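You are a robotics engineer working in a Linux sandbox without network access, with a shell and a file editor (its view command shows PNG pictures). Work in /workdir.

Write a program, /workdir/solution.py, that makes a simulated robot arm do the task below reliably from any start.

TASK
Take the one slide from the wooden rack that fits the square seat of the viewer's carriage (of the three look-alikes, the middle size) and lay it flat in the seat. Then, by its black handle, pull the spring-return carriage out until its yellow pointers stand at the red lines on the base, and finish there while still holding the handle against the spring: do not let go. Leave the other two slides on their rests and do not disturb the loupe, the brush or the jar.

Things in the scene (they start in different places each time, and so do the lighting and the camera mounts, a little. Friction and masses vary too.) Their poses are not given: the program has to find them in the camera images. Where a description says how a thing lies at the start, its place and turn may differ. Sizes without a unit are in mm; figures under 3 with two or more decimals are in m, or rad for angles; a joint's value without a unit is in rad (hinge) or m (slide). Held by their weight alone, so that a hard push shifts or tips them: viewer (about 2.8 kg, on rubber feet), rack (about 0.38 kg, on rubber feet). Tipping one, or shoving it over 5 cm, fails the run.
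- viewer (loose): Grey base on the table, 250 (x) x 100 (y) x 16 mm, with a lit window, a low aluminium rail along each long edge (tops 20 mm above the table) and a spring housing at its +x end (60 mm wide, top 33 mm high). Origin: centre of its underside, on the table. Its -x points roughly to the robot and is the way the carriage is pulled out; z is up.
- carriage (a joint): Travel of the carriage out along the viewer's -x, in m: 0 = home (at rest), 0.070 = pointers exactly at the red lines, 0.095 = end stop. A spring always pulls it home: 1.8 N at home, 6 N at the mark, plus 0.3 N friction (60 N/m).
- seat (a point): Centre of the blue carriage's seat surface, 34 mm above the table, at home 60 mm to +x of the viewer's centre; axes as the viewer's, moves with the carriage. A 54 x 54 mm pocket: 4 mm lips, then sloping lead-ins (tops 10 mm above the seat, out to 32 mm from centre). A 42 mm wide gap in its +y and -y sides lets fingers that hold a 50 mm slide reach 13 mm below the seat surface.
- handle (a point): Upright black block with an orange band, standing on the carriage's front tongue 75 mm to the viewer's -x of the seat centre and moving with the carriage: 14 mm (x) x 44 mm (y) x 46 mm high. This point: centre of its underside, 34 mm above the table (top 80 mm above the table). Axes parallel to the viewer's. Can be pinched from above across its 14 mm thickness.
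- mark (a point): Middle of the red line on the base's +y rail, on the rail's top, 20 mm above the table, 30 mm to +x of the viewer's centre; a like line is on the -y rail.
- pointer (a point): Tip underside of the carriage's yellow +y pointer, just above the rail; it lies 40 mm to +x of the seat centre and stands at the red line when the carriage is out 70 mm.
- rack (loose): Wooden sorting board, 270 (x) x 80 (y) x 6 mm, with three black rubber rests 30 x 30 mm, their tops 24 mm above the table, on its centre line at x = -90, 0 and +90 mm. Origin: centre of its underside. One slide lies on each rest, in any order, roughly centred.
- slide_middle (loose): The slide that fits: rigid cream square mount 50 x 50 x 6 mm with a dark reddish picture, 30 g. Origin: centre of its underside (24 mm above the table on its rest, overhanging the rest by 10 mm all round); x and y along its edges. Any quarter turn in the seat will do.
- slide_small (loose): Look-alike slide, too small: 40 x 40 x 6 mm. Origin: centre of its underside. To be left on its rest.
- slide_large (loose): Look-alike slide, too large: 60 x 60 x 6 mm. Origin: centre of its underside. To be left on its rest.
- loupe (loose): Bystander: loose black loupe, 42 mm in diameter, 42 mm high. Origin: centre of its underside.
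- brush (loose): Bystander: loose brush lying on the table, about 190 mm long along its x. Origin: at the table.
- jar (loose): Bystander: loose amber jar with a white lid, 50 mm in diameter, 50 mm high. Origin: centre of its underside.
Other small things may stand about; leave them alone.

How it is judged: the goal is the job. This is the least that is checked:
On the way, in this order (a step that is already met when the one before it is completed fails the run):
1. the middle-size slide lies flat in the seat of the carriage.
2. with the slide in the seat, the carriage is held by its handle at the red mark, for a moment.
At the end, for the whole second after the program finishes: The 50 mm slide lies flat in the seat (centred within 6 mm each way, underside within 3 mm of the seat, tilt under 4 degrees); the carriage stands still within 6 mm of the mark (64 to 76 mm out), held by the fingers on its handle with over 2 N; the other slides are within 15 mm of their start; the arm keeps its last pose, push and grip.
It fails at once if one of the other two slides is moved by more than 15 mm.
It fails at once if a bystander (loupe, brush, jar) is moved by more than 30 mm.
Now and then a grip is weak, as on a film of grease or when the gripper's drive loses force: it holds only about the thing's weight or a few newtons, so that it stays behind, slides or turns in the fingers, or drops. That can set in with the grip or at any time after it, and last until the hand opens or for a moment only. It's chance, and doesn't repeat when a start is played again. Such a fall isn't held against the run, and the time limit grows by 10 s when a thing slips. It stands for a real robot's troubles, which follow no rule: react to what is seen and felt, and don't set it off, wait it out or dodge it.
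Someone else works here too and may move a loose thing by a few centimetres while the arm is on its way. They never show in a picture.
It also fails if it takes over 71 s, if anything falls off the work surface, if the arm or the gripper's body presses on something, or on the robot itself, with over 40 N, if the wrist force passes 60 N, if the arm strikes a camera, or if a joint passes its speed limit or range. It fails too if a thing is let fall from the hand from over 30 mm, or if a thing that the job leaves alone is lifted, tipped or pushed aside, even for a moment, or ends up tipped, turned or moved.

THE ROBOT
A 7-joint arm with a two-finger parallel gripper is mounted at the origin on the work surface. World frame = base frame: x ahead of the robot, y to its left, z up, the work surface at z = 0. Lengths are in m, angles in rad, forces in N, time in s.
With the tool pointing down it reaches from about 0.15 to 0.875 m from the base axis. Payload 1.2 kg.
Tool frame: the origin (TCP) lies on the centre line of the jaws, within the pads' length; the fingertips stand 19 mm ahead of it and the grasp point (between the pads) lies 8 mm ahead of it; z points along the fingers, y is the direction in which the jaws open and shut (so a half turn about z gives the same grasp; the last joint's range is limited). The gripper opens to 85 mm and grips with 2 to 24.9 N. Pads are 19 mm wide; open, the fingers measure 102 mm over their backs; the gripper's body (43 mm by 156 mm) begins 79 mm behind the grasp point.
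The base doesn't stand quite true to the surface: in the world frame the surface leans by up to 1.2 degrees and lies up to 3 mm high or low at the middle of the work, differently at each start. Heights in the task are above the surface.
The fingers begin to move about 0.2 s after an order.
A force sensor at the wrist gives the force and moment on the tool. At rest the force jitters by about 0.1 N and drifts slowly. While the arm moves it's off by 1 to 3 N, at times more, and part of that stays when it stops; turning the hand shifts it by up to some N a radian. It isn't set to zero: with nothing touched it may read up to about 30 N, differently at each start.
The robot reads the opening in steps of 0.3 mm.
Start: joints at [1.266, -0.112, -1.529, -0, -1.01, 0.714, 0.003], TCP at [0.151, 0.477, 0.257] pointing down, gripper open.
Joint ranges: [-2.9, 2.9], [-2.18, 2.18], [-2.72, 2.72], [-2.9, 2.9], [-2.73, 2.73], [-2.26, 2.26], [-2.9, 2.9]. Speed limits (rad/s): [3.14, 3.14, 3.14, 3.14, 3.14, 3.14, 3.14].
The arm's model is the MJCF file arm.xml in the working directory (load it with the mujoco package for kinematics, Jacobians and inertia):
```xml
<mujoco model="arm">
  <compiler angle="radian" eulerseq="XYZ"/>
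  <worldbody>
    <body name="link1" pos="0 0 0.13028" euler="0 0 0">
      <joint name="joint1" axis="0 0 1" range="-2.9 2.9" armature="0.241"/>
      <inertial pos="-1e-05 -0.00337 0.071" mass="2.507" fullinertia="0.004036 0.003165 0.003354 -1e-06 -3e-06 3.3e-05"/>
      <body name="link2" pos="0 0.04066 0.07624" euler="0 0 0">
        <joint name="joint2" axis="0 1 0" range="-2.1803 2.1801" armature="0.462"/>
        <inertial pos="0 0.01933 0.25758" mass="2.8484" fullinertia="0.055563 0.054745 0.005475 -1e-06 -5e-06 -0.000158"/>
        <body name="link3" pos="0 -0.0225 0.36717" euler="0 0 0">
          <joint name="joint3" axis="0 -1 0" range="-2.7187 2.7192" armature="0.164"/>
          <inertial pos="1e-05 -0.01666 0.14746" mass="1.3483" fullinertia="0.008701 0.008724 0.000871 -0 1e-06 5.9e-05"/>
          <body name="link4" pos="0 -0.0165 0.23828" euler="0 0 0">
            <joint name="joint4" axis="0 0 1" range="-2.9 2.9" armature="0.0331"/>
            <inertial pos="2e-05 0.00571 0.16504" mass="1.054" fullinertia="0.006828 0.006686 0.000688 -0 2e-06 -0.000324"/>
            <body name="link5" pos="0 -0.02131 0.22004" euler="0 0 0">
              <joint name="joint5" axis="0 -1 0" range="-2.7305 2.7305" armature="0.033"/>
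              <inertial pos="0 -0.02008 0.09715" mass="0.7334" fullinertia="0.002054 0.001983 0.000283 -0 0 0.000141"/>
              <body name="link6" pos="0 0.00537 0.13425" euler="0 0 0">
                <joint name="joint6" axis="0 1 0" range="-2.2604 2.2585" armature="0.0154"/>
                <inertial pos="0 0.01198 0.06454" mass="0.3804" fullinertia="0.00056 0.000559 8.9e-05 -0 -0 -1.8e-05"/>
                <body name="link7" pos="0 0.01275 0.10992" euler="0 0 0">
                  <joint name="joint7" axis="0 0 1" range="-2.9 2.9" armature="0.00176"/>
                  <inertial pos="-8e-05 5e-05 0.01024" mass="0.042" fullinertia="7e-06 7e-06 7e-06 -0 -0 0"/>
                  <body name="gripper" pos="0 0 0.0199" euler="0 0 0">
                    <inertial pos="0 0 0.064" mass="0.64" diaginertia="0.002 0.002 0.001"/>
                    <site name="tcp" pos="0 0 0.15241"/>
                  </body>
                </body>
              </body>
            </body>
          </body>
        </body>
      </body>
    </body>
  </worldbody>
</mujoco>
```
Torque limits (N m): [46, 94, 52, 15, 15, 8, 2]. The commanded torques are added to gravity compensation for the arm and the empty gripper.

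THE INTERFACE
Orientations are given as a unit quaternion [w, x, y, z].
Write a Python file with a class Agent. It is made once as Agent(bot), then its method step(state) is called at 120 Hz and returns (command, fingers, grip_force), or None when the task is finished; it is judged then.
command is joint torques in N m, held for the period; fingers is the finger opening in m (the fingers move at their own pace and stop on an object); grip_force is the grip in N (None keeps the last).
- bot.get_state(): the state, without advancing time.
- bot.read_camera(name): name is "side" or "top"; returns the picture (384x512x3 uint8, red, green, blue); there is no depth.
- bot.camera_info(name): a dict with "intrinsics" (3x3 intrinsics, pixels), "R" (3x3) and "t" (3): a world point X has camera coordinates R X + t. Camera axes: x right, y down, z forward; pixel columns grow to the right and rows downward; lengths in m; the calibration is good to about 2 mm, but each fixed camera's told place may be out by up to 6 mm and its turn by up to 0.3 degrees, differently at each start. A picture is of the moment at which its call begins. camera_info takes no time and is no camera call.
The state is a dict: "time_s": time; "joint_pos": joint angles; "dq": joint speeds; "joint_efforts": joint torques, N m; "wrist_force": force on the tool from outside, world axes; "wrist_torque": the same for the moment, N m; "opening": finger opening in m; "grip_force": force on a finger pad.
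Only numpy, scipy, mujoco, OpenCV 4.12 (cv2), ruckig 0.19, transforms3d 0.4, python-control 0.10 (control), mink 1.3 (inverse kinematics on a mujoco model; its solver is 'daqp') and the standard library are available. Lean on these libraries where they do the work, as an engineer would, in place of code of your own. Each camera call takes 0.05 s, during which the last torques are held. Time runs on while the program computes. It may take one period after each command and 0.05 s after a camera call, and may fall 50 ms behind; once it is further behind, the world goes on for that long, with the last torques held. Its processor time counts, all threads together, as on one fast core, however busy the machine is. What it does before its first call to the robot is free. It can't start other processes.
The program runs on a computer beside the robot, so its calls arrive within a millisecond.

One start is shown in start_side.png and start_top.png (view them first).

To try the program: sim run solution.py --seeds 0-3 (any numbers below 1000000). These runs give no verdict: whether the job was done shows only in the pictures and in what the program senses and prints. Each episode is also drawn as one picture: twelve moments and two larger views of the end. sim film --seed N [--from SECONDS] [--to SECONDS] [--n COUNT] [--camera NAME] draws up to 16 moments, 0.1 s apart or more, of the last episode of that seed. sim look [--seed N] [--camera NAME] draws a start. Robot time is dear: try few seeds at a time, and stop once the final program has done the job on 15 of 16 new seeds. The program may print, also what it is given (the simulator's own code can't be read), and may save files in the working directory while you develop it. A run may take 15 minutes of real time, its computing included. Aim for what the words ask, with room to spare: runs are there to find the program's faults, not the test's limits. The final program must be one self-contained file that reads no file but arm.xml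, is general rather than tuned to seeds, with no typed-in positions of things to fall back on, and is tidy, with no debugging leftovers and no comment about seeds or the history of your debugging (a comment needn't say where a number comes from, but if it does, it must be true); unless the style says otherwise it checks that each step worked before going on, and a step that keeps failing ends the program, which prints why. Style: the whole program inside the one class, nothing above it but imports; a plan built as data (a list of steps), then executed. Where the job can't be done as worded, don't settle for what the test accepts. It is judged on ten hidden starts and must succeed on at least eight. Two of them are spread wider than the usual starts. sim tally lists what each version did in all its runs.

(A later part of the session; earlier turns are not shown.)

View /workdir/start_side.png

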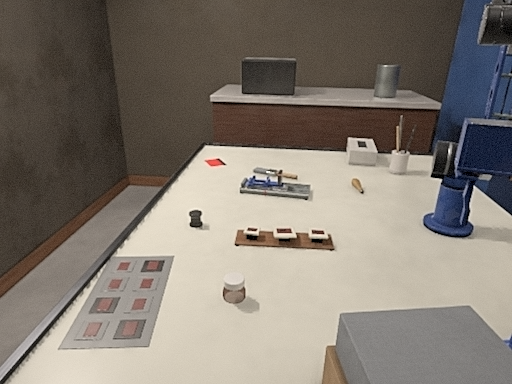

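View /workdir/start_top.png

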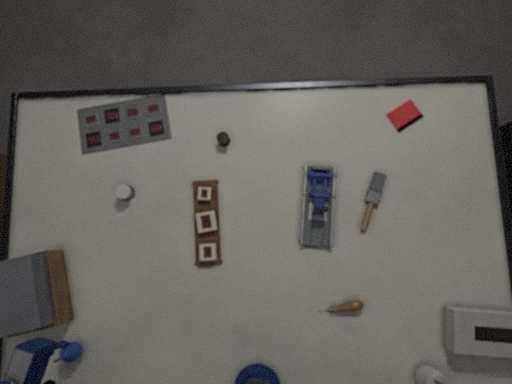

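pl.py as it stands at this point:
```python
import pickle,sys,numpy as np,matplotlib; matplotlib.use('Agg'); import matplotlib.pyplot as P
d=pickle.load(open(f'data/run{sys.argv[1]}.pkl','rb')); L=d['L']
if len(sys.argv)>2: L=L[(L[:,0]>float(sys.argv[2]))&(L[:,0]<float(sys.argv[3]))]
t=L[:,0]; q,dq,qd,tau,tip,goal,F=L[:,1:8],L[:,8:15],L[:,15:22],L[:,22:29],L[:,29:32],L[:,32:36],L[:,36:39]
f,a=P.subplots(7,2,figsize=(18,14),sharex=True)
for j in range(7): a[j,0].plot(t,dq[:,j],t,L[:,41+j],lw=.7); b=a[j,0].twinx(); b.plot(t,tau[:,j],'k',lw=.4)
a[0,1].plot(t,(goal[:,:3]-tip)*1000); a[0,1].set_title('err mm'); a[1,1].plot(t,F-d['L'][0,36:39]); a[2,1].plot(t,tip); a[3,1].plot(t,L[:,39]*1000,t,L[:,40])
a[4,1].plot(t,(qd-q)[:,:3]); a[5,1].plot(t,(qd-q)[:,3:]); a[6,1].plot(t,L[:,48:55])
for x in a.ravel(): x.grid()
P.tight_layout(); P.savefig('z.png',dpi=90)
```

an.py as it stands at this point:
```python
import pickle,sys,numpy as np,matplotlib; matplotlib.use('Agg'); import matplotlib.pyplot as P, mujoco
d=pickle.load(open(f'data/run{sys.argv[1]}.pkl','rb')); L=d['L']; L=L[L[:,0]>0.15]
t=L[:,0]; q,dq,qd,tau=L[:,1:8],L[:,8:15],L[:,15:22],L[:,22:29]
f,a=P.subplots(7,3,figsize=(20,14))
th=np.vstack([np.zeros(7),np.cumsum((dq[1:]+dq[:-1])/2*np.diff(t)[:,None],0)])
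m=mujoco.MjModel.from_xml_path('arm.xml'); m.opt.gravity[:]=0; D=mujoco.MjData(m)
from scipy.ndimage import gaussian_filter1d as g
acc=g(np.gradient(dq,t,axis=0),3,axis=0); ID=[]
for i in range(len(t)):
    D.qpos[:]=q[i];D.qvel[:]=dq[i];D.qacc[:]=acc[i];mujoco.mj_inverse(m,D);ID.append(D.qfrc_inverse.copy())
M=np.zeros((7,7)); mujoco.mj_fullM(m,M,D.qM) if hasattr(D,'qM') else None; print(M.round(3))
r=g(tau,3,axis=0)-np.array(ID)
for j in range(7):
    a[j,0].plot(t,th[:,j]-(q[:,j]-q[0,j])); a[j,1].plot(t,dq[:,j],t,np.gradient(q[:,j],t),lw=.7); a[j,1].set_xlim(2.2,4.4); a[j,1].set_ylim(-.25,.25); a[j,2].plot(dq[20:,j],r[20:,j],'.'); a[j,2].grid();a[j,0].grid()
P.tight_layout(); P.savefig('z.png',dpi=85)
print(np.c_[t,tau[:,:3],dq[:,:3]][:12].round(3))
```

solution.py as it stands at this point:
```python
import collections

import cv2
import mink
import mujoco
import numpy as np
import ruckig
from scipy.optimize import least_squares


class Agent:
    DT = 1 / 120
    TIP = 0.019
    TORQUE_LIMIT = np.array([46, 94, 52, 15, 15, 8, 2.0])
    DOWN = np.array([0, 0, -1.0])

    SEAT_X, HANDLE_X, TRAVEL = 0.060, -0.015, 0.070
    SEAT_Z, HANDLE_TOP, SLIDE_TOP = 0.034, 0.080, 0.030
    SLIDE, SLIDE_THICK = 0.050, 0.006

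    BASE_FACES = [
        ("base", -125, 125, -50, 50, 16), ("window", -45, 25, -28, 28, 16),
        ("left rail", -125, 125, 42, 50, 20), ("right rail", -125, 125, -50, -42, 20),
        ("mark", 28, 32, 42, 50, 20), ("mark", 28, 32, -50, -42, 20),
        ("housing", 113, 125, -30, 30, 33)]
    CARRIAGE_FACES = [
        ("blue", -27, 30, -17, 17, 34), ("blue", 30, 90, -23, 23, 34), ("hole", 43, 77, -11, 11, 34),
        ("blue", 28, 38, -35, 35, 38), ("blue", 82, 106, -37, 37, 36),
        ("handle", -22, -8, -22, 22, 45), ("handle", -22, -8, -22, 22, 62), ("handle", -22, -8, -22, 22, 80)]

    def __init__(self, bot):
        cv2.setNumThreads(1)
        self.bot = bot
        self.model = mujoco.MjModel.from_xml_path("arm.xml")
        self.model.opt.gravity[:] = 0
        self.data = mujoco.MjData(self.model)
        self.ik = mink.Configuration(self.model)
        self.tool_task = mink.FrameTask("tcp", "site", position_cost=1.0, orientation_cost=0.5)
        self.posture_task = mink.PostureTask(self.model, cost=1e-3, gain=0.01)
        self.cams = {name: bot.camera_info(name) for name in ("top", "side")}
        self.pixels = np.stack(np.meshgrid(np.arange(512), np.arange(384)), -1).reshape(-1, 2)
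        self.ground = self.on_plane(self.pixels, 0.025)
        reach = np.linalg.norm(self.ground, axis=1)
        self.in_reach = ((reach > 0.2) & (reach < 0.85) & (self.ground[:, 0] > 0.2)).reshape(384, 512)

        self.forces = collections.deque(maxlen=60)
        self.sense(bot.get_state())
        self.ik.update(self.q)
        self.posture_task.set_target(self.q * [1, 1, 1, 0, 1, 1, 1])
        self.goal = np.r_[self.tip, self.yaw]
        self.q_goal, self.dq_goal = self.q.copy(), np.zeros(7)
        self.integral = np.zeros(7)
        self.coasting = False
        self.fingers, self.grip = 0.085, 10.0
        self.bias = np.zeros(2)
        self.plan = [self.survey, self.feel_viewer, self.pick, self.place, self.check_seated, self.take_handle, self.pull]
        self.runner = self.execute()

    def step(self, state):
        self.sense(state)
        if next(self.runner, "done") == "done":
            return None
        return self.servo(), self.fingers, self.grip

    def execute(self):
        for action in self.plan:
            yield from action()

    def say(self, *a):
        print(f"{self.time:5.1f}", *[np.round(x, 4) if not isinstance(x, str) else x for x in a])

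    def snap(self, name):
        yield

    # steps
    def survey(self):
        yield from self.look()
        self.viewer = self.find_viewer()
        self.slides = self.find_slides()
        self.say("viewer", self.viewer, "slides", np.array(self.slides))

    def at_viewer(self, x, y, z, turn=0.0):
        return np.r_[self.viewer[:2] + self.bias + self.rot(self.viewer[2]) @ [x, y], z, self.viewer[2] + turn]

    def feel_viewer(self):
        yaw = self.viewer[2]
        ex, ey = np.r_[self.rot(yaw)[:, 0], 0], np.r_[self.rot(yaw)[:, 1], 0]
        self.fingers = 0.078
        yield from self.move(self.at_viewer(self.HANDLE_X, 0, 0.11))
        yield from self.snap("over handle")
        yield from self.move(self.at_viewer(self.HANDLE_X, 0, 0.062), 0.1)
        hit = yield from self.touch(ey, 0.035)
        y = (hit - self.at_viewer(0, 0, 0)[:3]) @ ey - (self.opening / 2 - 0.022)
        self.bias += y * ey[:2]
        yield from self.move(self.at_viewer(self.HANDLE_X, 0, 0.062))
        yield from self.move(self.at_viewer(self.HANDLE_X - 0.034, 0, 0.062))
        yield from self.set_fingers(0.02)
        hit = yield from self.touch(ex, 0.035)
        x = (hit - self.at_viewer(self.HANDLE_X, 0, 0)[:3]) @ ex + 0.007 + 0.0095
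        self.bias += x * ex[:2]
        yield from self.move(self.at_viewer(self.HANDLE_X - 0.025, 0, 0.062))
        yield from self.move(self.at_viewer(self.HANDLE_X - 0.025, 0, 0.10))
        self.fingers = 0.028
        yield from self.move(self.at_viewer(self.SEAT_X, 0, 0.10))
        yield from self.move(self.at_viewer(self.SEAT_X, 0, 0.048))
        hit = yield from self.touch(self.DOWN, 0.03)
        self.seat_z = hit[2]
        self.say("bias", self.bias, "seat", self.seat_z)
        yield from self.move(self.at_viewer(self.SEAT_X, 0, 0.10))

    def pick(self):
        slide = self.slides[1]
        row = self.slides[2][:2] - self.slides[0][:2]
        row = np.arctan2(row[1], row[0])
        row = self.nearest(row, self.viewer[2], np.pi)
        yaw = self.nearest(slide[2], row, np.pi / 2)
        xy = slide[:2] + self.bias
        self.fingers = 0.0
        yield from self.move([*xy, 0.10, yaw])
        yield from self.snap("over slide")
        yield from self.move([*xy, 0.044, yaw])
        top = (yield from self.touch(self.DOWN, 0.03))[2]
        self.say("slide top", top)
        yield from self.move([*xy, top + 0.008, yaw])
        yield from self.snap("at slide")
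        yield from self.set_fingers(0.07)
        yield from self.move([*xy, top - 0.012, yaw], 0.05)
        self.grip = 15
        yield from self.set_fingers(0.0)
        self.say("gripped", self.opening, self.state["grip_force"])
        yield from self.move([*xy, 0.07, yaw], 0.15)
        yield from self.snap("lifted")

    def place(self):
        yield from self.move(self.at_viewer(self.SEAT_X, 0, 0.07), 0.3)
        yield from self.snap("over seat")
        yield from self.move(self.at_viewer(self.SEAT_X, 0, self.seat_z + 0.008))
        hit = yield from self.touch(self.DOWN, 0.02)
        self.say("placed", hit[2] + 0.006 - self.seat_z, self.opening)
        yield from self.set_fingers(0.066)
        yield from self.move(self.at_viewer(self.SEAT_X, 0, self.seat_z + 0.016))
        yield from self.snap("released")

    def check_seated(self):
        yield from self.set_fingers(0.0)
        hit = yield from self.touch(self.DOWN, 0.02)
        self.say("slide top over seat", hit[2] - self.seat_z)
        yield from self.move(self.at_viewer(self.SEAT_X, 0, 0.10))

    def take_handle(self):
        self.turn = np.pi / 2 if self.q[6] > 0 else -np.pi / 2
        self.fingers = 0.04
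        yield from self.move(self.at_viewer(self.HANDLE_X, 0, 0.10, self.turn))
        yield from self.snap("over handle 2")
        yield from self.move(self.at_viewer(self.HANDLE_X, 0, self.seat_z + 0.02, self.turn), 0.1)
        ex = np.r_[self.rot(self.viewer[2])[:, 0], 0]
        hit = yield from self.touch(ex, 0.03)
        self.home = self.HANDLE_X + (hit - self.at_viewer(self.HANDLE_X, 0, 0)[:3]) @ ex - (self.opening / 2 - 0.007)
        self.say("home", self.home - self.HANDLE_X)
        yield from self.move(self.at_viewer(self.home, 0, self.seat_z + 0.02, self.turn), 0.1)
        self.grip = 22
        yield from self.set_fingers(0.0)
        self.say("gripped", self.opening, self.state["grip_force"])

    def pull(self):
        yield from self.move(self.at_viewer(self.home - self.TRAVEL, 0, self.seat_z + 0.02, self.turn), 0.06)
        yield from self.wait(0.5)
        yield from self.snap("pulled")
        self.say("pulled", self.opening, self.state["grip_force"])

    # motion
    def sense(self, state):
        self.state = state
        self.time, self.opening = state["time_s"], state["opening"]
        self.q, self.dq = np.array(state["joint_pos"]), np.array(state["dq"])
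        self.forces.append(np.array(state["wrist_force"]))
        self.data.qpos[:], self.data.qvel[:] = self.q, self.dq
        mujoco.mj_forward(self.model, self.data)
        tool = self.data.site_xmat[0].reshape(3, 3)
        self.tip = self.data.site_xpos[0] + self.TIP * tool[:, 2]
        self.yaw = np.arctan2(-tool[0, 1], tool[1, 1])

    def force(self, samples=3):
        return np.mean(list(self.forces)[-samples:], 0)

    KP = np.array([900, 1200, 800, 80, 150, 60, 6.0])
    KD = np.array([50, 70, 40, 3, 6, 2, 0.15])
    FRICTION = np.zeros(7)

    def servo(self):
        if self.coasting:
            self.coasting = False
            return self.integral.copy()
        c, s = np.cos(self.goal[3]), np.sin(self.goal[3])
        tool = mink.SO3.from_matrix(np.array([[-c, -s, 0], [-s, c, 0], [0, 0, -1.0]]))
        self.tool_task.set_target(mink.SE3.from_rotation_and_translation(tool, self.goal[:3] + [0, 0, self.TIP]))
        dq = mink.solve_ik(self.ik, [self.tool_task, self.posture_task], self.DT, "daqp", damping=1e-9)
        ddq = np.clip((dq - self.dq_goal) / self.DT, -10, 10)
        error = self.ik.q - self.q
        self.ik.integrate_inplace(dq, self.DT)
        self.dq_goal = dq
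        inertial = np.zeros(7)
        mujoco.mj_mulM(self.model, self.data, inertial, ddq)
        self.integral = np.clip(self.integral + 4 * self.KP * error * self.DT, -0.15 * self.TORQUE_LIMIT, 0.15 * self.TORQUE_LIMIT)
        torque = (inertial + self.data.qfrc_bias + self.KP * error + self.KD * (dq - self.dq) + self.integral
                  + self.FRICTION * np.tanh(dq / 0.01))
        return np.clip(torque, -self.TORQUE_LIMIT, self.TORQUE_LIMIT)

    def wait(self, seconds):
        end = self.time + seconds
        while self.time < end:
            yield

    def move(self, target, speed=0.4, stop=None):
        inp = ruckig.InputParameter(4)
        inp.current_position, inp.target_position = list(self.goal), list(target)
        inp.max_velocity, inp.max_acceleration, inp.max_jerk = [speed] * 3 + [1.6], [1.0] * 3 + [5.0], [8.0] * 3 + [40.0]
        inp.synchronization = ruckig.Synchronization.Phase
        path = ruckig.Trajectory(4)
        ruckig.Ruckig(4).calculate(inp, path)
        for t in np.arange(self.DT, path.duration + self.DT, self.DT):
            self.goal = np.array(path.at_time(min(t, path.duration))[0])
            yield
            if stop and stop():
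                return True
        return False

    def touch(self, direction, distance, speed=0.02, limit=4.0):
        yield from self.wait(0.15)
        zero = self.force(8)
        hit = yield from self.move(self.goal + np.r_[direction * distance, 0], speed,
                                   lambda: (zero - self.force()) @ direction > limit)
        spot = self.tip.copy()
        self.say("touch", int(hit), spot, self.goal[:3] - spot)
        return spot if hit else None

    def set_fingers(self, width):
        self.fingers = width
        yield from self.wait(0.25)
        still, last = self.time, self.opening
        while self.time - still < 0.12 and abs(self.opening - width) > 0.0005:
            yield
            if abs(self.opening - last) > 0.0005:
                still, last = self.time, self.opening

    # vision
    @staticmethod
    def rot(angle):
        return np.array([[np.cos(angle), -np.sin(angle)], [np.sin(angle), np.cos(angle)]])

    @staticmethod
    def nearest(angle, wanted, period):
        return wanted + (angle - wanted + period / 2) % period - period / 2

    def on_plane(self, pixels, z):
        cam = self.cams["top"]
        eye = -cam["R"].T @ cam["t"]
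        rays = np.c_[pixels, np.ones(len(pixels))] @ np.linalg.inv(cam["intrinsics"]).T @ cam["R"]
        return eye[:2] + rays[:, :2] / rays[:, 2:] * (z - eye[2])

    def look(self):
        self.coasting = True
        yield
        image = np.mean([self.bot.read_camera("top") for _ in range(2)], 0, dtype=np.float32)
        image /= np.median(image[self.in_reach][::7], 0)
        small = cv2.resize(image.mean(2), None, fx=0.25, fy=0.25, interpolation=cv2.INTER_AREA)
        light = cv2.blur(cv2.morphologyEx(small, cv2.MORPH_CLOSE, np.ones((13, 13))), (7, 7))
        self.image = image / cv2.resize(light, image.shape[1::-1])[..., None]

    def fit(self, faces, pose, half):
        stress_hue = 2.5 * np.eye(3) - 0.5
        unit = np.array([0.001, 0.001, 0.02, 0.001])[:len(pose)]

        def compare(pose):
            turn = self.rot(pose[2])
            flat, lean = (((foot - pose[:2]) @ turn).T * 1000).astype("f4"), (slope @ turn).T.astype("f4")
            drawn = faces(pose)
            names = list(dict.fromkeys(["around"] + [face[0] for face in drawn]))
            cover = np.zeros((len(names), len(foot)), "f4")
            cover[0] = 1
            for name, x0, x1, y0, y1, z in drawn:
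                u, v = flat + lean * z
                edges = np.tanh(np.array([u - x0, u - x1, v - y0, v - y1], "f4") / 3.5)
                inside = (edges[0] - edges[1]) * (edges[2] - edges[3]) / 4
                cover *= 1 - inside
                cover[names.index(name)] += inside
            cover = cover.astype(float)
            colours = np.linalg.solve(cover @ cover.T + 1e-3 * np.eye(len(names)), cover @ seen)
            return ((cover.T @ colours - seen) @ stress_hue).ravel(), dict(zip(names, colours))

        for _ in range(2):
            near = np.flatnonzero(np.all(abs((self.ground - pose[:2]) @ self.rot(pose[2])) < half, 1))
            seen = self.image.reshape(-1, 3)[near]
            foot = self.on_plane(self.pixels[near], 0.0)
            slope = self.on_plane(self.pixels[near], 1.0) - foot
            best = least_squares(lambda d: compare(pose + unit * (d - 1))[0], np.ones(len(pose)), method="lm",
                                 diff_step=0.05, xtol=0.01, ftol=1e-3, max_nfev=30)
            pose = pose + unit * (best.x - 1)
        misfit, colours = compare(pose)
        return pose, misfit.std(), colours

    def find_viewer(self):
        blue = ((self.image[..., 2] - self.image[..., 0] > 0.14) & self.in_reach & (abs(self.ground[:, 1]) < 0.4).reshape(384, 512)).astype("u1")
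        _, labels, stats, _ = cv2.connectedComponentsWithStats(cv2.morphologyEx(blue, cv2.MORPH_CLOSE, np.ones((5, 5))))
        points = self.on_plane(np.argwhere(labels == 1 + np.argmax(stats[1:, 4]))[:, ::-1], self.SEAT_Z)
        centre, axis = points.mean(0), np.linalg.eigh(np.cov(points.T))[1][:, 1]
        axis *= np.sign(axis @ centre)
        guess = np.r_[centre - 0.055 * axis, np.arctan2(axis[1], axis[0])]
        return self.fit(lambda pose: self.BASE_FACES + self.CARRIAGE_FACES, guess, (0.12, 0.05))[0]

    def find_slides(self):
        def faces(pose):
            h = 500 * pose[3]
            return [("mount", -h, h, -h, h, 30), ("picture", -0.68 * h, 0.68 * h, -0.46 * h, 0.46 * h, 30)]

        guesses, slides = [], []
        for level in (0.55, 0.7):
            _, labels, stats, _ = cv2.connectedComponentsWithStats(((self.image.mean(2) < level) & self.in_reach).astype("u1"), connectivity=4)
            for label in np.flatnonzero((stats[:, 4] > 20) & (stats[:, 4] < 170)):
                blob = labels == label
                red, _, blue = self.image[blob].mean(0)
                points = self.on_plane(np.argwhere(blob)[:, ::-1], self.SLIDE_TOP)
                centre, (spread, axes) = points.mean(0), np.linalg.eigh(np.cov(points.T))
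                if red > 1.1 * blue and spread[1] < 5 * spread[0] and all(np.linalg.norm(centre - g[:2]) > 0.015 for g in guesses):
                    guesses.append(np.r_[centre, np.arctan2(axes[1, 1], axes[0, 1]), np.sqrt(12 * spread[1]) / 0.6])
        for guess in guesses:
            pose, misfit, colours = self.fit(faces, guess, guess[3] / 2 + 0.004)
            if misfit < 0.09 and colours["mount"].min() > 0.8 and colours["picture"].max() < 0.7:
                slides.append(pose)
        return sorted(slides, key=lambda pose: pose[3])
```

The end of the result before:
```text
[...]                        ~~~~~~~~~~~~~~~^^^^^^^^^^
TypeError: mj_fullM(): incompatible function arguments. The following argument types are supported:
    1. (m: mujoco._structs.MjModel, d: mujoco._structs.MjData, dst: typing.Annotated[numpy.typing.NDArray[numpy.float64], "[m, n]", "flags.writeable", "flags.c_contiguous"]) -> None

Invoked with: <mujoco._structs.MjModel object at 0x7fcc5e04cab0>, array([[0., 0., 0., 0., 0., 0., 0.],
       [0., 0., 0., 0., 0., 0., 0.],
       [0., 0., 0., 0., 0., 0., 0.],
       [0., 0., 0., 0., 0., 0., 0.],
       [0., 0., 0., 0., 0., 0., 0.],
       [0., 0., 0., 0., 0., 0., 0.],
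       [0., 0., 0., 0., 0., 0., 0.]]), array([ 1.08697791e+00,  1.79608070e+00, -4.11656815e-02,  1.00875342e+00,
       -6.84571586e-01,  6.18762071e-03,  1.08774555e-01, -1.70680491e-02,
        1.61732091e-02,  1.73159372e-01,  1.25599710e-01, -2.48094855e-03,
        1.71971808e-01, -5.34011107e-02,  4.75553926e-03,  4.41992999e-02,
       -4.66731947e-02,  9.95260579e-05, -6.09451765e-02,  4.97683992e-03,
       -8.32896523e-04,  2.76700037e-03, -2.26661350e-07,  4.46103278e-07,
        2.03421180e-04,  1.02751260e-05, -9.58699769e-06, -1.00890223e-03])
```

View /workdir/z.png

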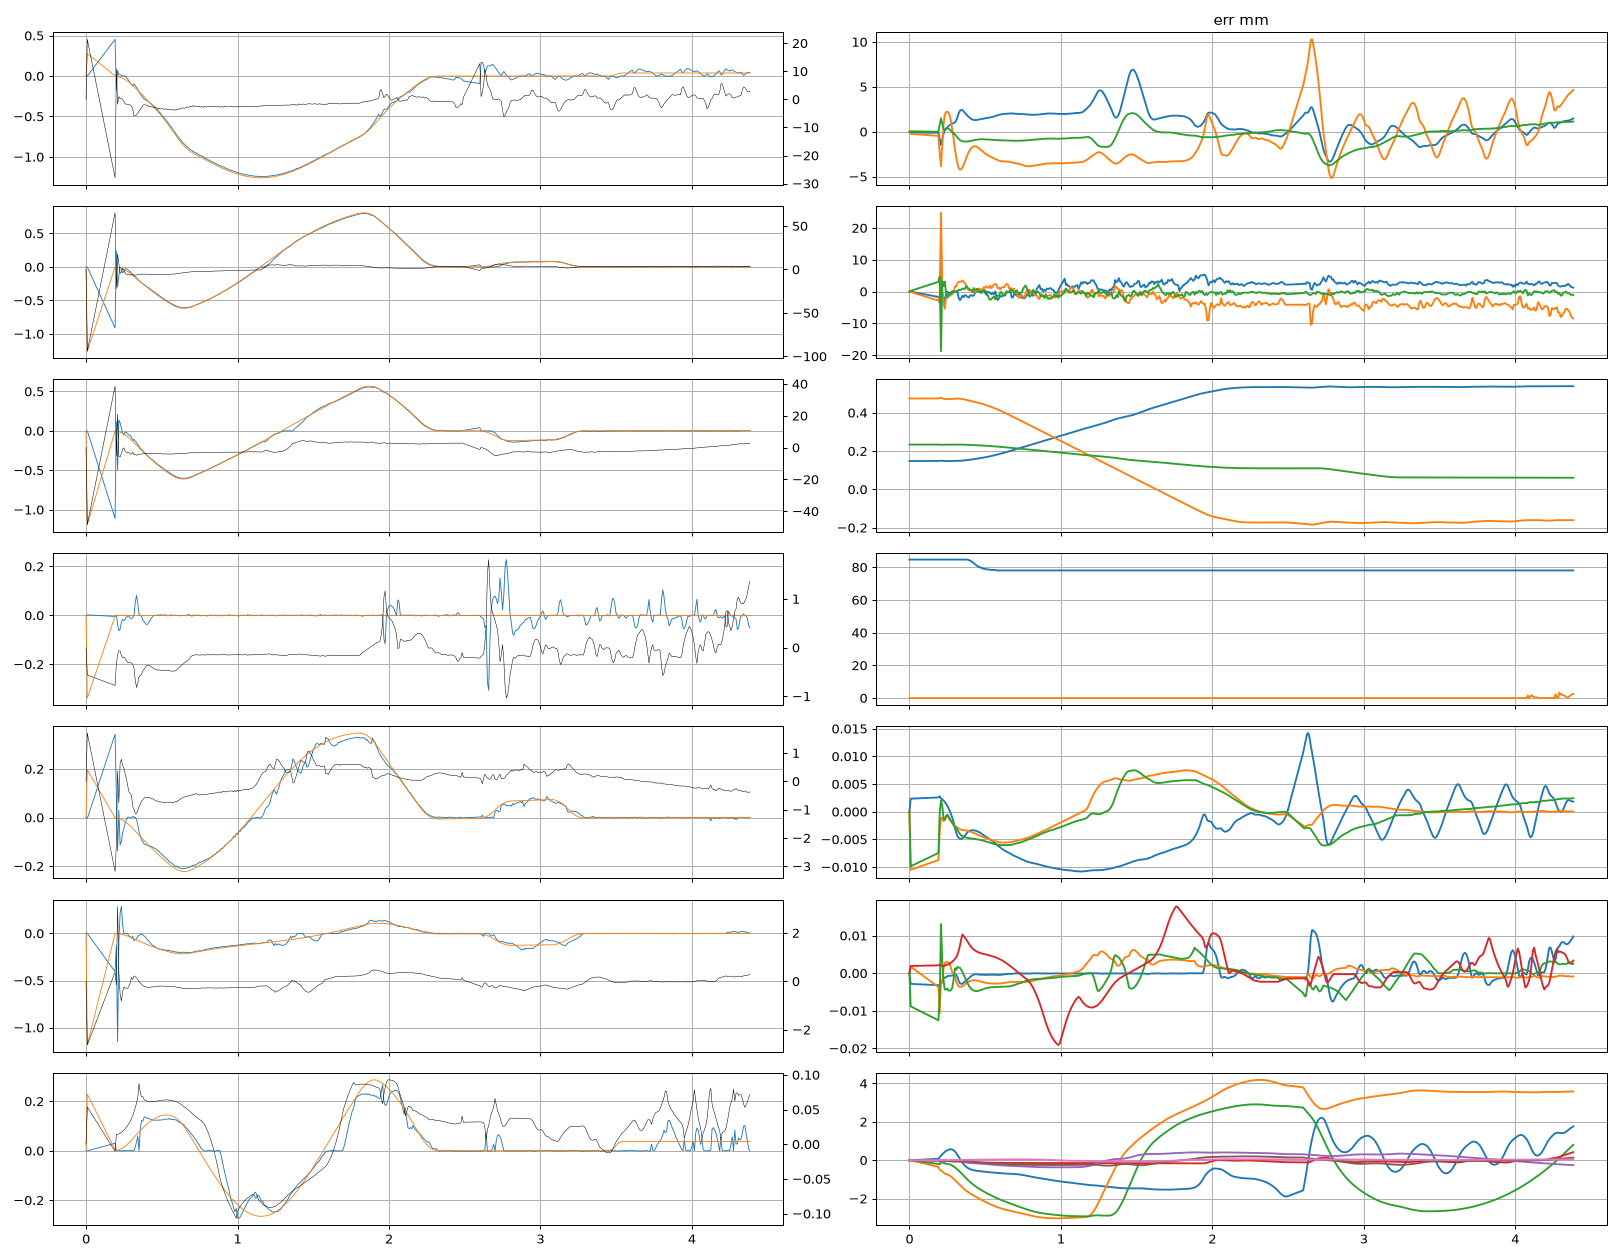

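```bash
cd /workdir; sed -i 's/mujoco.mj_fullM(m,M,D.qM)/mujoco.mj_fullM(m,D,M)/' an.py; python an.py 28388
```

View /workdir/z.png

```text
[[ 1.087e+00 -4.100e-02  6.000e-03  1.730e-01  5.000e-03 -1.000e-03
  -1.000e-03]
 [-4.100e-02  1.796e+00 -6.850e-01  1.600e-02 -5.300e-02  5.000e-03
  -0.000e+00]
 [ 6.000e-03 -6.850e-01  1.009e+00 -1.700e-02  1.720e-01 -6.100e-02
   0.000e+00]
 [ 1.730e-01  1.600e-02 -1.700e-02  1.090e-01 -2.000e-03  0.000e+00
   0.000e+00]
 [ 5.000e-03 -5.300e-02  1.720e-01 -2.000e-03  1.260e-01 -4.700e-02
   0.000e+00]
 [-1.000e-03  5.000e-03 -6.100e-02  0.000e+00 -4.700e-02  4.400e-02
  -0.000e+00]
 [-1.000e-03 -0.000e+00  0.000e+00  0.000e+00  0.000e+00 -0.000e+00
   3.000e-03]]
[[ 1.9200e-01 -2.7931e+01  6.5265e+01  3.8574e+01  4.5400e-01 -9.1100e-01
  -1.1100e+00]
 [ 2.0000e-01  1.0909e+01 -2.1879e+01 -5.0110e+00 -1.7600e-01  2.3700e-01
   1.1400e-01]
 [ 2.0800e-01 -1.7090e+00  1.8062e+01  2.0919e+01  7.1000e-02 -2.9800e-01
  -4.9400e-01]
 [ 2.1700e-01  1.0000e+00  6.4380e+00 -5.3420e+00  1.1000e-02 -1.3700e-01
   1.3900e-01]
 [ 2.2500e-01  2.7200e-01 -4.3890e+00 -5.8550e+00  1.6000e-02  1.0000e-03
   1.0200e-01]
 [ 2.3300e-01  3.3400e-01 -2.7910e+00 -3.7500e+00  5.0000e-03 -2.7000e-02
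   3.4000e-02]
 [ 2.4200e-01 -5.4000e-02  1.5560e+00 -8.3800e-01  1.0000e-03 -8.9000e-02
  -3.3000e-02]
 [ 2.5000e-01 -7.7400e-01 -4.7900e-01 -1.7200e-01  0.0000e+00 -6.7000e-02
  -5.3000e-02]
 [ 2.5800e-01 -1.6110e+00 -4.1620e+00 -2.2890e+00  0.0000e+00 -3.0000e-02
  -1.6000e-02]
 [ 2.6700e-01 -1.6970e+00 -5.7800e+00 -2.8960e+00 -1.7000e-02 -2.5000e-02
  -2.1000e-02]
 [ 2.7500e-01 -1.7330e+00 -5.9600e+00 -3.1320e+00 -3.7000e-02 -4.0000e-02
  -3.5000e-02]
 [ 2.8300e-01 -1.9230e+00 -6.0020e+00 -3.1750e+00 -5.8000e-02 -5.8000e-02
  -5.4000e-02]]
```

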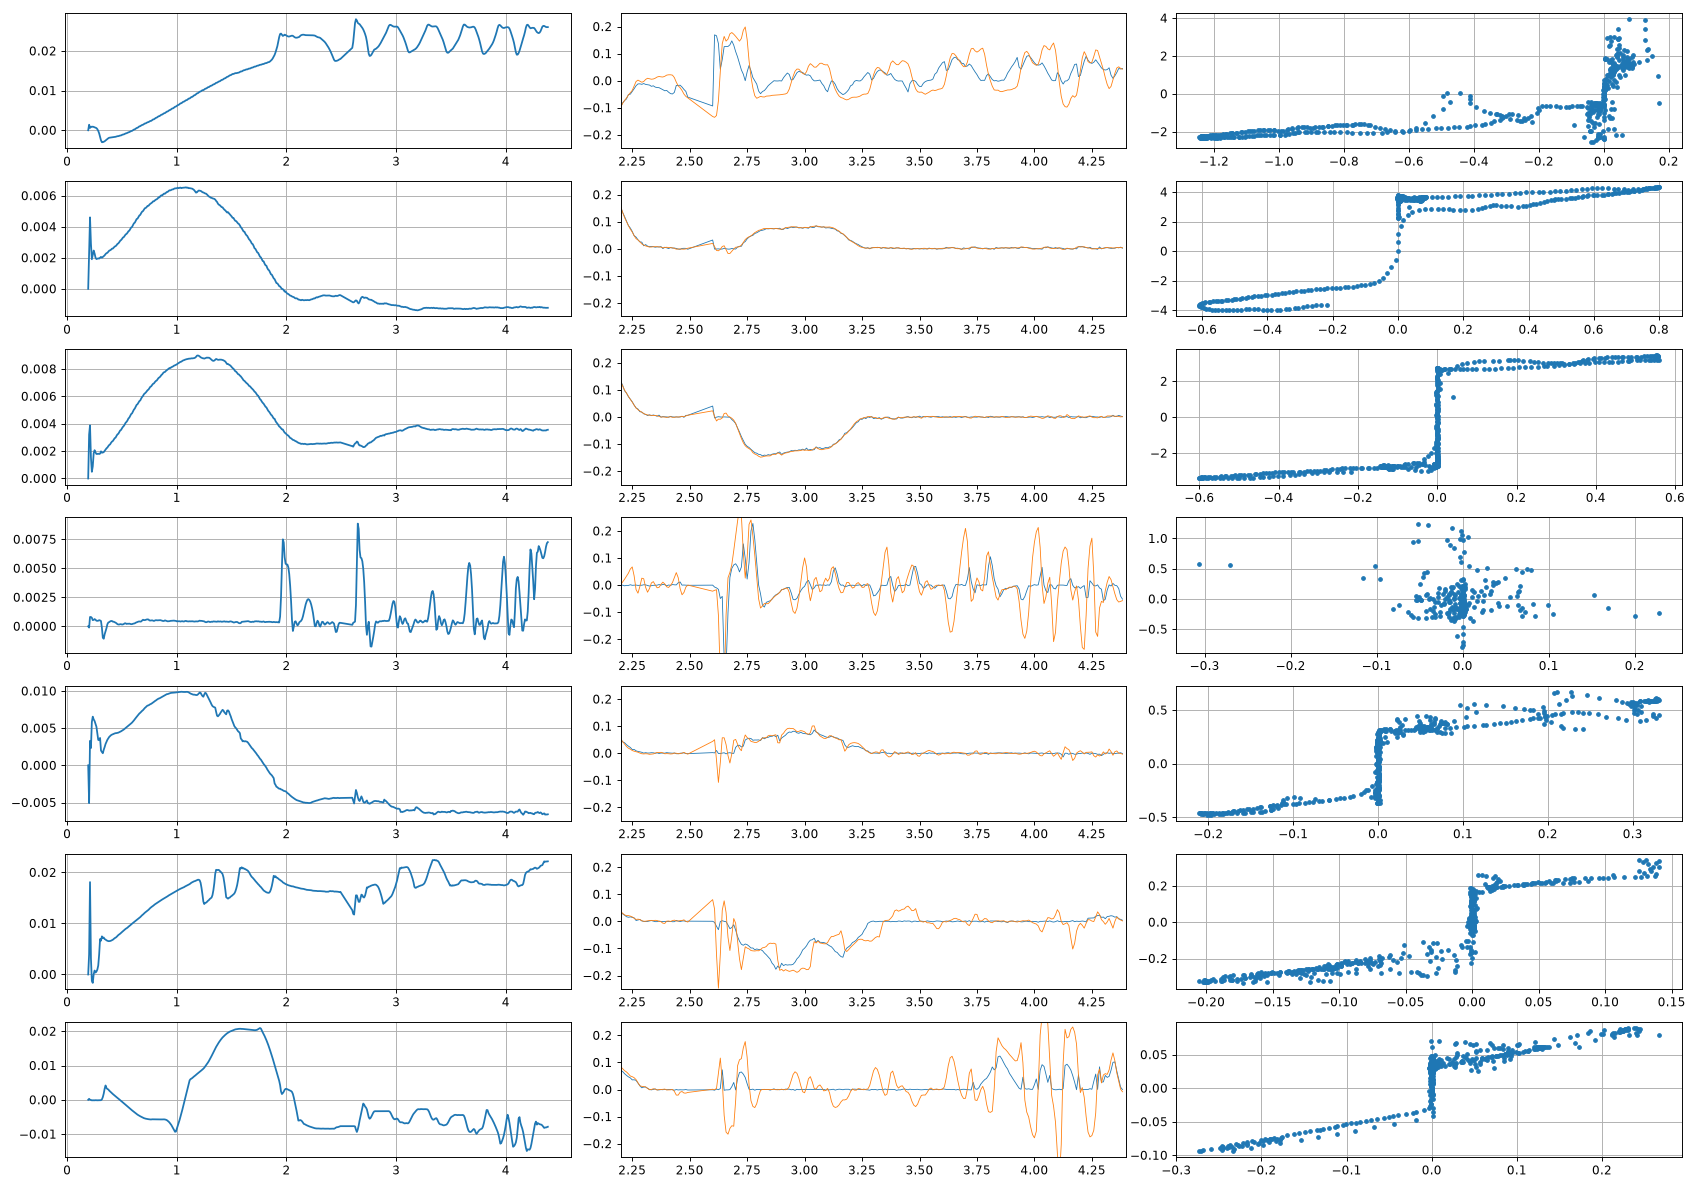

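```bash
cd /workdir; python - <<'E'
import re
s=open('solution.py').read()
a=s.index('    KP = np.array'); b=s.index('    def wait(')
s=s[:a]+'''    KP = np.array([900, 1500, 1000, 90, 150, 60, 6.0])
    KD = np.array([45, 70, 32, 3.5, 4.5, 1.6, 0.15])
    KL = np.array([10, 0, 0, 0.5, 0, 0, 0.0])
    KI = 4.0
    BLEND = np.array([3, 20, 20, 3, 20, 3, 3.0])
    FRICTION = np.array([0.9, 2.6, 2.3, 0.25, 0.28, 0.16, 0.03])
    VISCOUS = np.array([1.0, 1.5, 1.2, 0.6, 0.7, 0.5, 0.2])

    def servo(self):
        if self.coasting:
            self.coasting = False
            return np.zeros(7)
        c, s = np.cos(self.goal[3]), np.sin(self.goal[3])
        tool = mink.SO3.from_matrix(np.array([[-c, -s, 0], [-s, c, 0], [0, 0, -1.0]]))
        self.tool_task.set_target(mink.SE3.from_rotation_and_translation(tool, self.goal[:3] + [0, 0, self.TIP]))
        dq = mink.solve_ik(self.ik, [self.tool_task, self.posture_task], self.DT, "daqp", damping=1e-9)
        dq = np.clip(dq, self.dq_goal - 8 * self.DT, self.dq_goal + 8 * self.DT)
        inertial = np.zeros(7)
        mujoco.mj_mulM(self.model, self.data, inertial, (dq - self.dq_goal) / self.DT)
        spring = self.KP * (self.ik.q - self.q_motor)
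        self.ik.integrate_inplace(dq, self.DT)
        self.dq_goal = dq
        self.integral = np.clip(self.integral + self.KI * spring * self.DT, -2 * self.FRICTION, 2 * self.FRICTION)
        torque = (inertial + self.data.qfrc_bias + self.FRICTION * np.tanh(dq / 0.005) + self.VISCOUS * dq
                  + spring + self.integral + self.KD * (dq - self.dq) + self.KL * (dq - self.dq_link))
        return np.clip(torque, -self.TORQUE_LIMIT, self.TORQUE_LIMIT)

'''+s[b:]
s=s.replace('''        self.state = state
        self.time, self.opening = state["time_s"], state["opening"]
        self.q, self.dq = np.array(state["joint_pos"]), np.array(state["dq"])
''','''        self.state = state
        q, dq = np.array(state["joint_pos"]), np.array(state["dq"])
        dt = max(state["time_s"] - self.time, self.DT)
        self.dq_link = (q - self.q) / dt
        self.q_motor += (dq + self.dq) / 2 * dt
        self.q_motor += (q - self.q_motor) * np.minimum(self.BLEND * dt, 1)
        self.time, self.opening, self.q, self.dq = state["time_s"], state["opening"], q, dq
''')
s=s.replace('''        self.sense(bot.get_state())
''','''        state = bot.get_state()
        self.time, self.q, self.dq = state["time_s"], np.array(state["joint_pos"]), np.zeros(7)
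        self.q_motor = self.q.copy()
        self.sense(state)
''')
open('solution.py','w').write(s)
E
cat > lsim.py <<'E'
import re,numpy as np,mujoco,pickle,sys
from solution import Agent
x=open('arm.xml').read(); FR=[1.0,3.1,2.7,.3,.32,.18,.03]; VI=[1,1.5,1.2,.6,.7,.5,.22]
def sub(m):
    j=int(m[1])-1
    return m[0][:-2]+f' frictionloss="{FR[j]}" damping="{VI[j]}" solreffriction="0.004 1" solimpfriction="0.99 0.99 0.001"/><joint name="p{j}" axis="{m[2]}" range="-.003 .003" armature="0.0005" damping="{VI[j]*.2}" solreflimit="0.008 1"/>'
x=re.sub(r'<joint name="joint(\d)" axis="([^"]*)"[^>]*/>',sub,x).replace('<worldbody>','<option timestep="0.001041667" integrator="implicitfast" gravity="0.05 0.05 -9.81"/><worldbody>')
m=mujoco.MjModel.from_xml_string(x); cams=pickle.load(open('data/cap00.pkl','rb'))['info']
class Bot:
    def __init__(s):
        s.d=mujoco.MjData(m); s.d.qpos[::2]=[1.266,-.112,-1.529,0,-1.01,.714,.003]; s.g=mujoco.MjData(m); s.r=np.random.default_rng(0)
        for _ in range(60): s.adv(np.zeros(7))
    def adv(s,u):
        s.g.qpos[:]=s.d.qpos; mujoco.mj_forward(m,s.g); s.d.qfrc_applied[::2]=u+s.g.qfrc_bias[::2]; mujoco.mj_step(m,s.d,8)
    def camera_info(s,n): return cams[n]
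    def get_state(s): d=s.d; return dict(time_s=d.time,joint_pos=d.qpos[::2]+d.qpos[1::2]+s.r.normal(0,3e-5,7),dq=d.qvel[::2]+s.r.normal(0,.0015,7),wrist_force=np.zeros(3),opening=.08,grip_force=0)
def run(**kw):
    class A(Agent):
        def execute(s):
            s.ph=0; yield from s.wait(.2)
            for p,v,ph in [([.53,-.17,.11,-.3],.4,0),(None,.3,1),([.53,-.17,.06,-.3],.1,1),(None,.15,1),([.535,-.155,.06,-.3],.02,2),([.50,-.16,.06,-.3],.4,0),(None,.5,1),([.52,-.165,.06,-.3],.02,2),([.55,.3,.1,.5],.4,0),([.55,.3,.04,.5],.4,0),(None,.15,1),([.55,.3,.02,.5],.02,2),(None,1,1)]:
                s.ph=ph
                yield from (s.wait(v) if p is None else s.move(p,v))
    for k,v in kw.items(): setattr(A,k,v)
    b=Bot(); a=A(b); L=[]
    while (r:=a.step(b.get_state())) is not None: b.adv(r[0]); L.append(np.r_[a.ph,(a.goal[:3]-a.tip)*1e3,a.tip])
    L=np.array(L); acc=np.linalg.norm(np.gradient(np.gradient(L[:,4:7],axis=0),axis=0),axis=1)*14400*.64
    print({k:np.round(v,1).tolist() for k,v in kw.items()},*[f'| rms {np.sqrt((L[L[:,0]==p,1:4]**2).mean(0)).round(2)} max {abs(L[L[:,0]==p,1:4]).max():.1f} F {acc[L[:,0]==p].std():.2f}' for p in(1,2)])
    return L
if __name__=='__main__':
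    import matplotlib; matplotlib.use('Agg'); import matplotlib.pyplot as P
    f,ax=P.subplots(9,figsize=(16,16)); A=np.array
    for a,kw in zip(ax,[dict(BLEND=120.,KL=0.),{},dict(KL=0.),dict(KL=A([25,0,0,1,0,0,0])),dict(BLEND=A([1,20,20,1,20,1,1.])),dict(BLEND=A([8,20,20,8,20,8,8.])),dict(BLEND=A([8,20,20,3,20,3,3.]),KL=A([30,0,0,.5,0,0,0])),dict(KI=2.),dict(KI=8.)]):
        a.plot(run(**kw)[:,1:4]); a.set_ylim(-4,4); a.grid()
    P.tight_layout(); P.savefig('z.png',dpi=80)
E
python lsim.py
```

View /workdir/z.png

```text
{'BLEND': 120.0, 'KL': 0.0} | rms [0.74 1.35 0.4 ] max 3.2 F 0.35 | rms [0.72 1.41 0.19] max 3.1 F 0.37
{} | rms [0.56 0.95 0.39] max 3.1 F 0.14 | rms [0.56 1.   0.19] max 2.6 F 0.11
{'KL': 0.0} | rms [0.58 1.06 0.39] max 3.2 F 0.14 | rms [0.57 0.94 0.19] max 2.6 F 0.11
{'KL': [25, 0, 0, 1, 0, 0, 0]} | rms [0.54 0.9  0.39] max 2.9 F 0.14 | rms [0.55 1.01 0.19] max 2.5 F 0.11
{'BLEND': [1.0, 20.0, 20.0, 1.0, 20.0, 1.0, 1.0]} | rms [0.54 0.94 0.39] max 2.1 F 0.13 | rms [0.51 0.81 0.19] max 2.0 F 0.11
{'BLEND': [8.0, 20.0, 20.0, 8.0, 20.0, 8.0, 8.0]} | rms [0.56 0.83 0.39] max 2.6 F 0.15 | rms [0.64 0.83 0.2 ] max 2.6 F 0.12
{'BLEND': [8.0, 20.0, 20.0, 3.0, 20.0, 3.0, 3.0], 'KL': [30.0, 0.0, 0.0, 0.5, 0.0, 0.0, 0.0]} | rms [0.47 0.68 0.39] max 2.4 F 0.14 | rms [0.55 0.77 0.19] max 2.5 F 0.12
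{'KI': 2.0} | rms [0.54 1.   0.46] max 3.2 F 0.14 | rms [0.49 0.97 0.2 ] max 2.6 F 0.11
{'KI': 8.0} | rms [0.61 1.16 0.37] max 3.8 F 0.14 | rms [0.66 0.92 0.21] max 2.8 F 0.12
```

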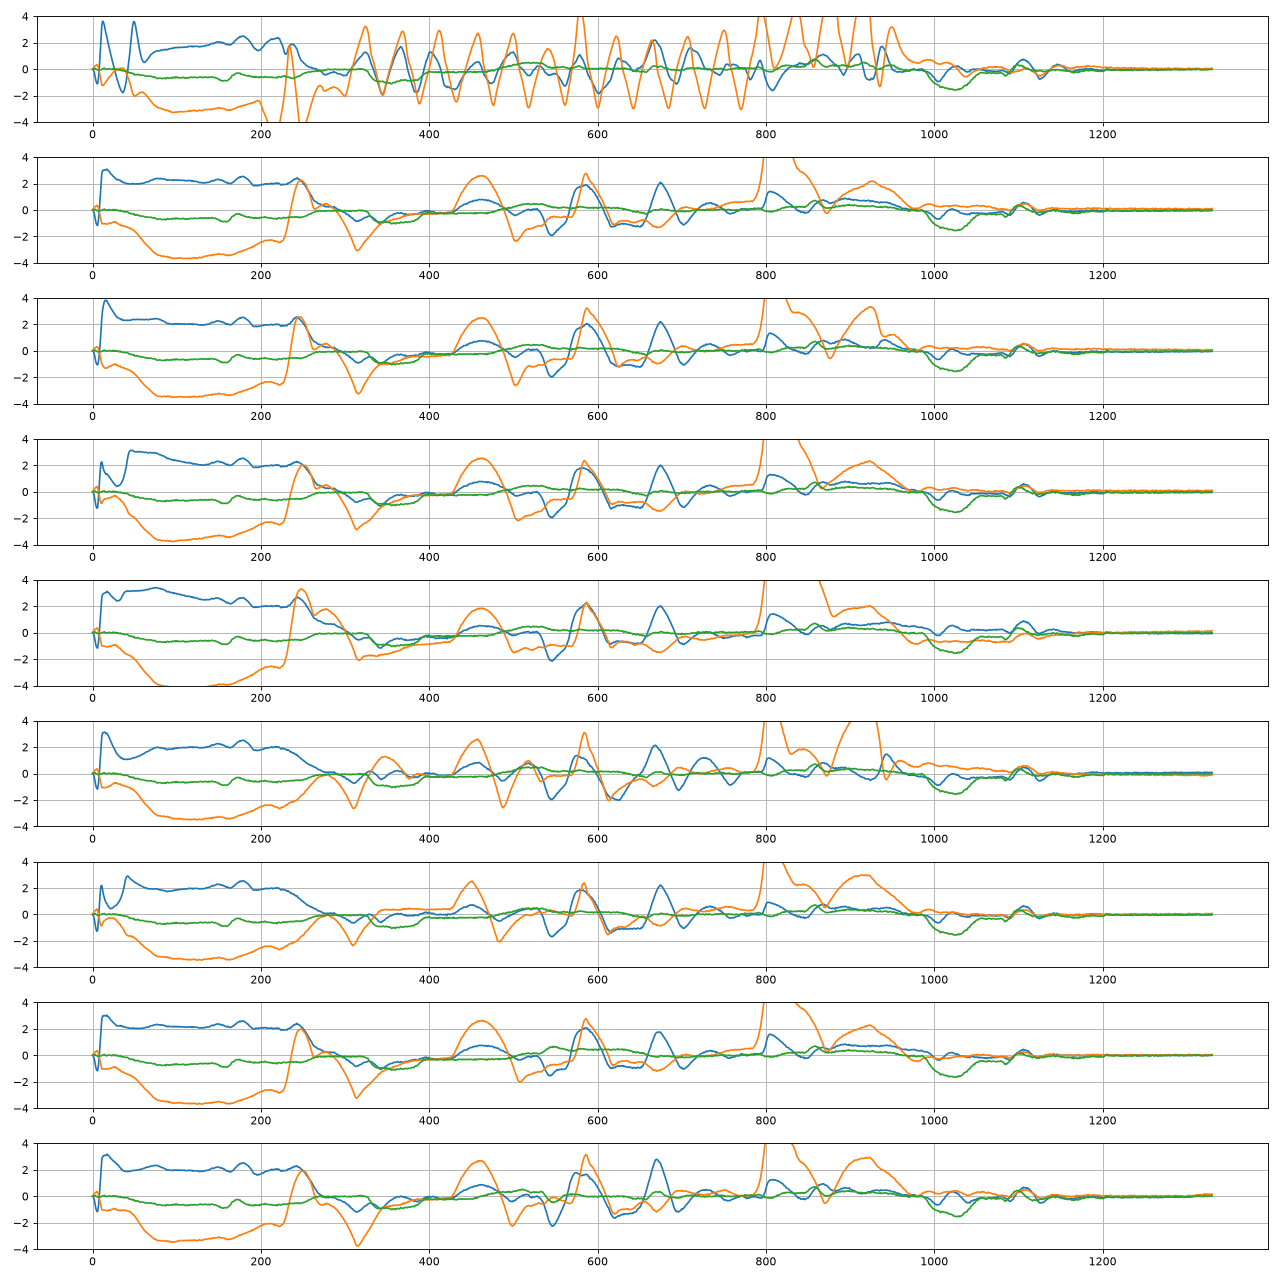

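```bash
cd /workdir; python - <<'E'
s=open('solution.py').read()
s=s.replace("KL = np.array([10, 0","KL = np.array([22, 0").replace("KI = 4.0","KI = 3.0").replace("BLEND = np.array([3,","BLEND = np.array([4,").replace("150, 60, 6.0","170, 75, 6.0")
s=s.replace("-2 * self.FRICTION, 2 * self.FRICTION","-0.3 * self.TORQUE_LIMIT, 0.3 * self.TORQUE_LIMIT")
s=s.replace("            return np.zeros(7)\n","            load = self.KP * (self.ik.q - self.q_motor) + self.integral\n            return load - np.clip(load, -self.FRICTION, self.FRICTION)\n")
open('solution.py','w').write(s)
E
cat solution.py wrap.py > dev.py; sim run dev.py --seeds 0; python pl.py 28388
```

View /workdir/z.png

```text
seed 0: ran (33.37 s, 0.07 s of it while the program computed)
  peaks (forces smoothed over 0.04 s; joint_speed as a share of its limit): {'wrist_N': 9.25, 'joint_speed': 0.58}
  printed:
    tag 28388
      0.0 viewer [ 0.5478 -0.1787 -0.3439] slides [[ 0.6282  0.4145 -2.7265  0.0405]
     [ 0.5556  0.3597 -2.6565  0.051 ]
     [ 0.4766  0.311  -2.5652  0.0622]]
      4.5 touch 1 [ 0.5382 -0.1605  0.0612] [0.003  0.0077 0.0008]
      7.5 touch 1 [ 0.5144 -0.1701  0.062 ] [ 0.006  -0.0021  0.    ]
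     10.7 touch 1 [ 0.6007 -0.201   0.0352] [-0.0001  0.0001 -0.0015]
     10.7 bias [-0.0037 -0.002 ] seat 0.0352
     14.8 touch 1 [0.5529 0.3581 0.0374] [-0.001  -0.0004 -0.0019]
     14.8 slide top 0.0374
     17.3 gripped 0.0499 14.9969
     22.1 touch 1 [ 0.6037 -0.2019  0.0303] [-0.0031  0.001  -0.0019]
     22.1 placed 0.0011 0.0499
     24.9 touch 1 [ 0.6014 -0.2012  0.0411] [-0.0008  0.0003 -0.0022]
     24.9 slide top over seat 0.0059
     29.0 touch 1 [ 0.5421 -0.1796  0.0547] [ 0.0065 -0.0027  0.0005]
     29.0 home -0.0003
     30.0 gripped 0.0139 21.9661
     32.0 pulled 0.0139 22.0096
seed 0 drawn, picture: /workdir/pics/film_10_0.png
1 run
```

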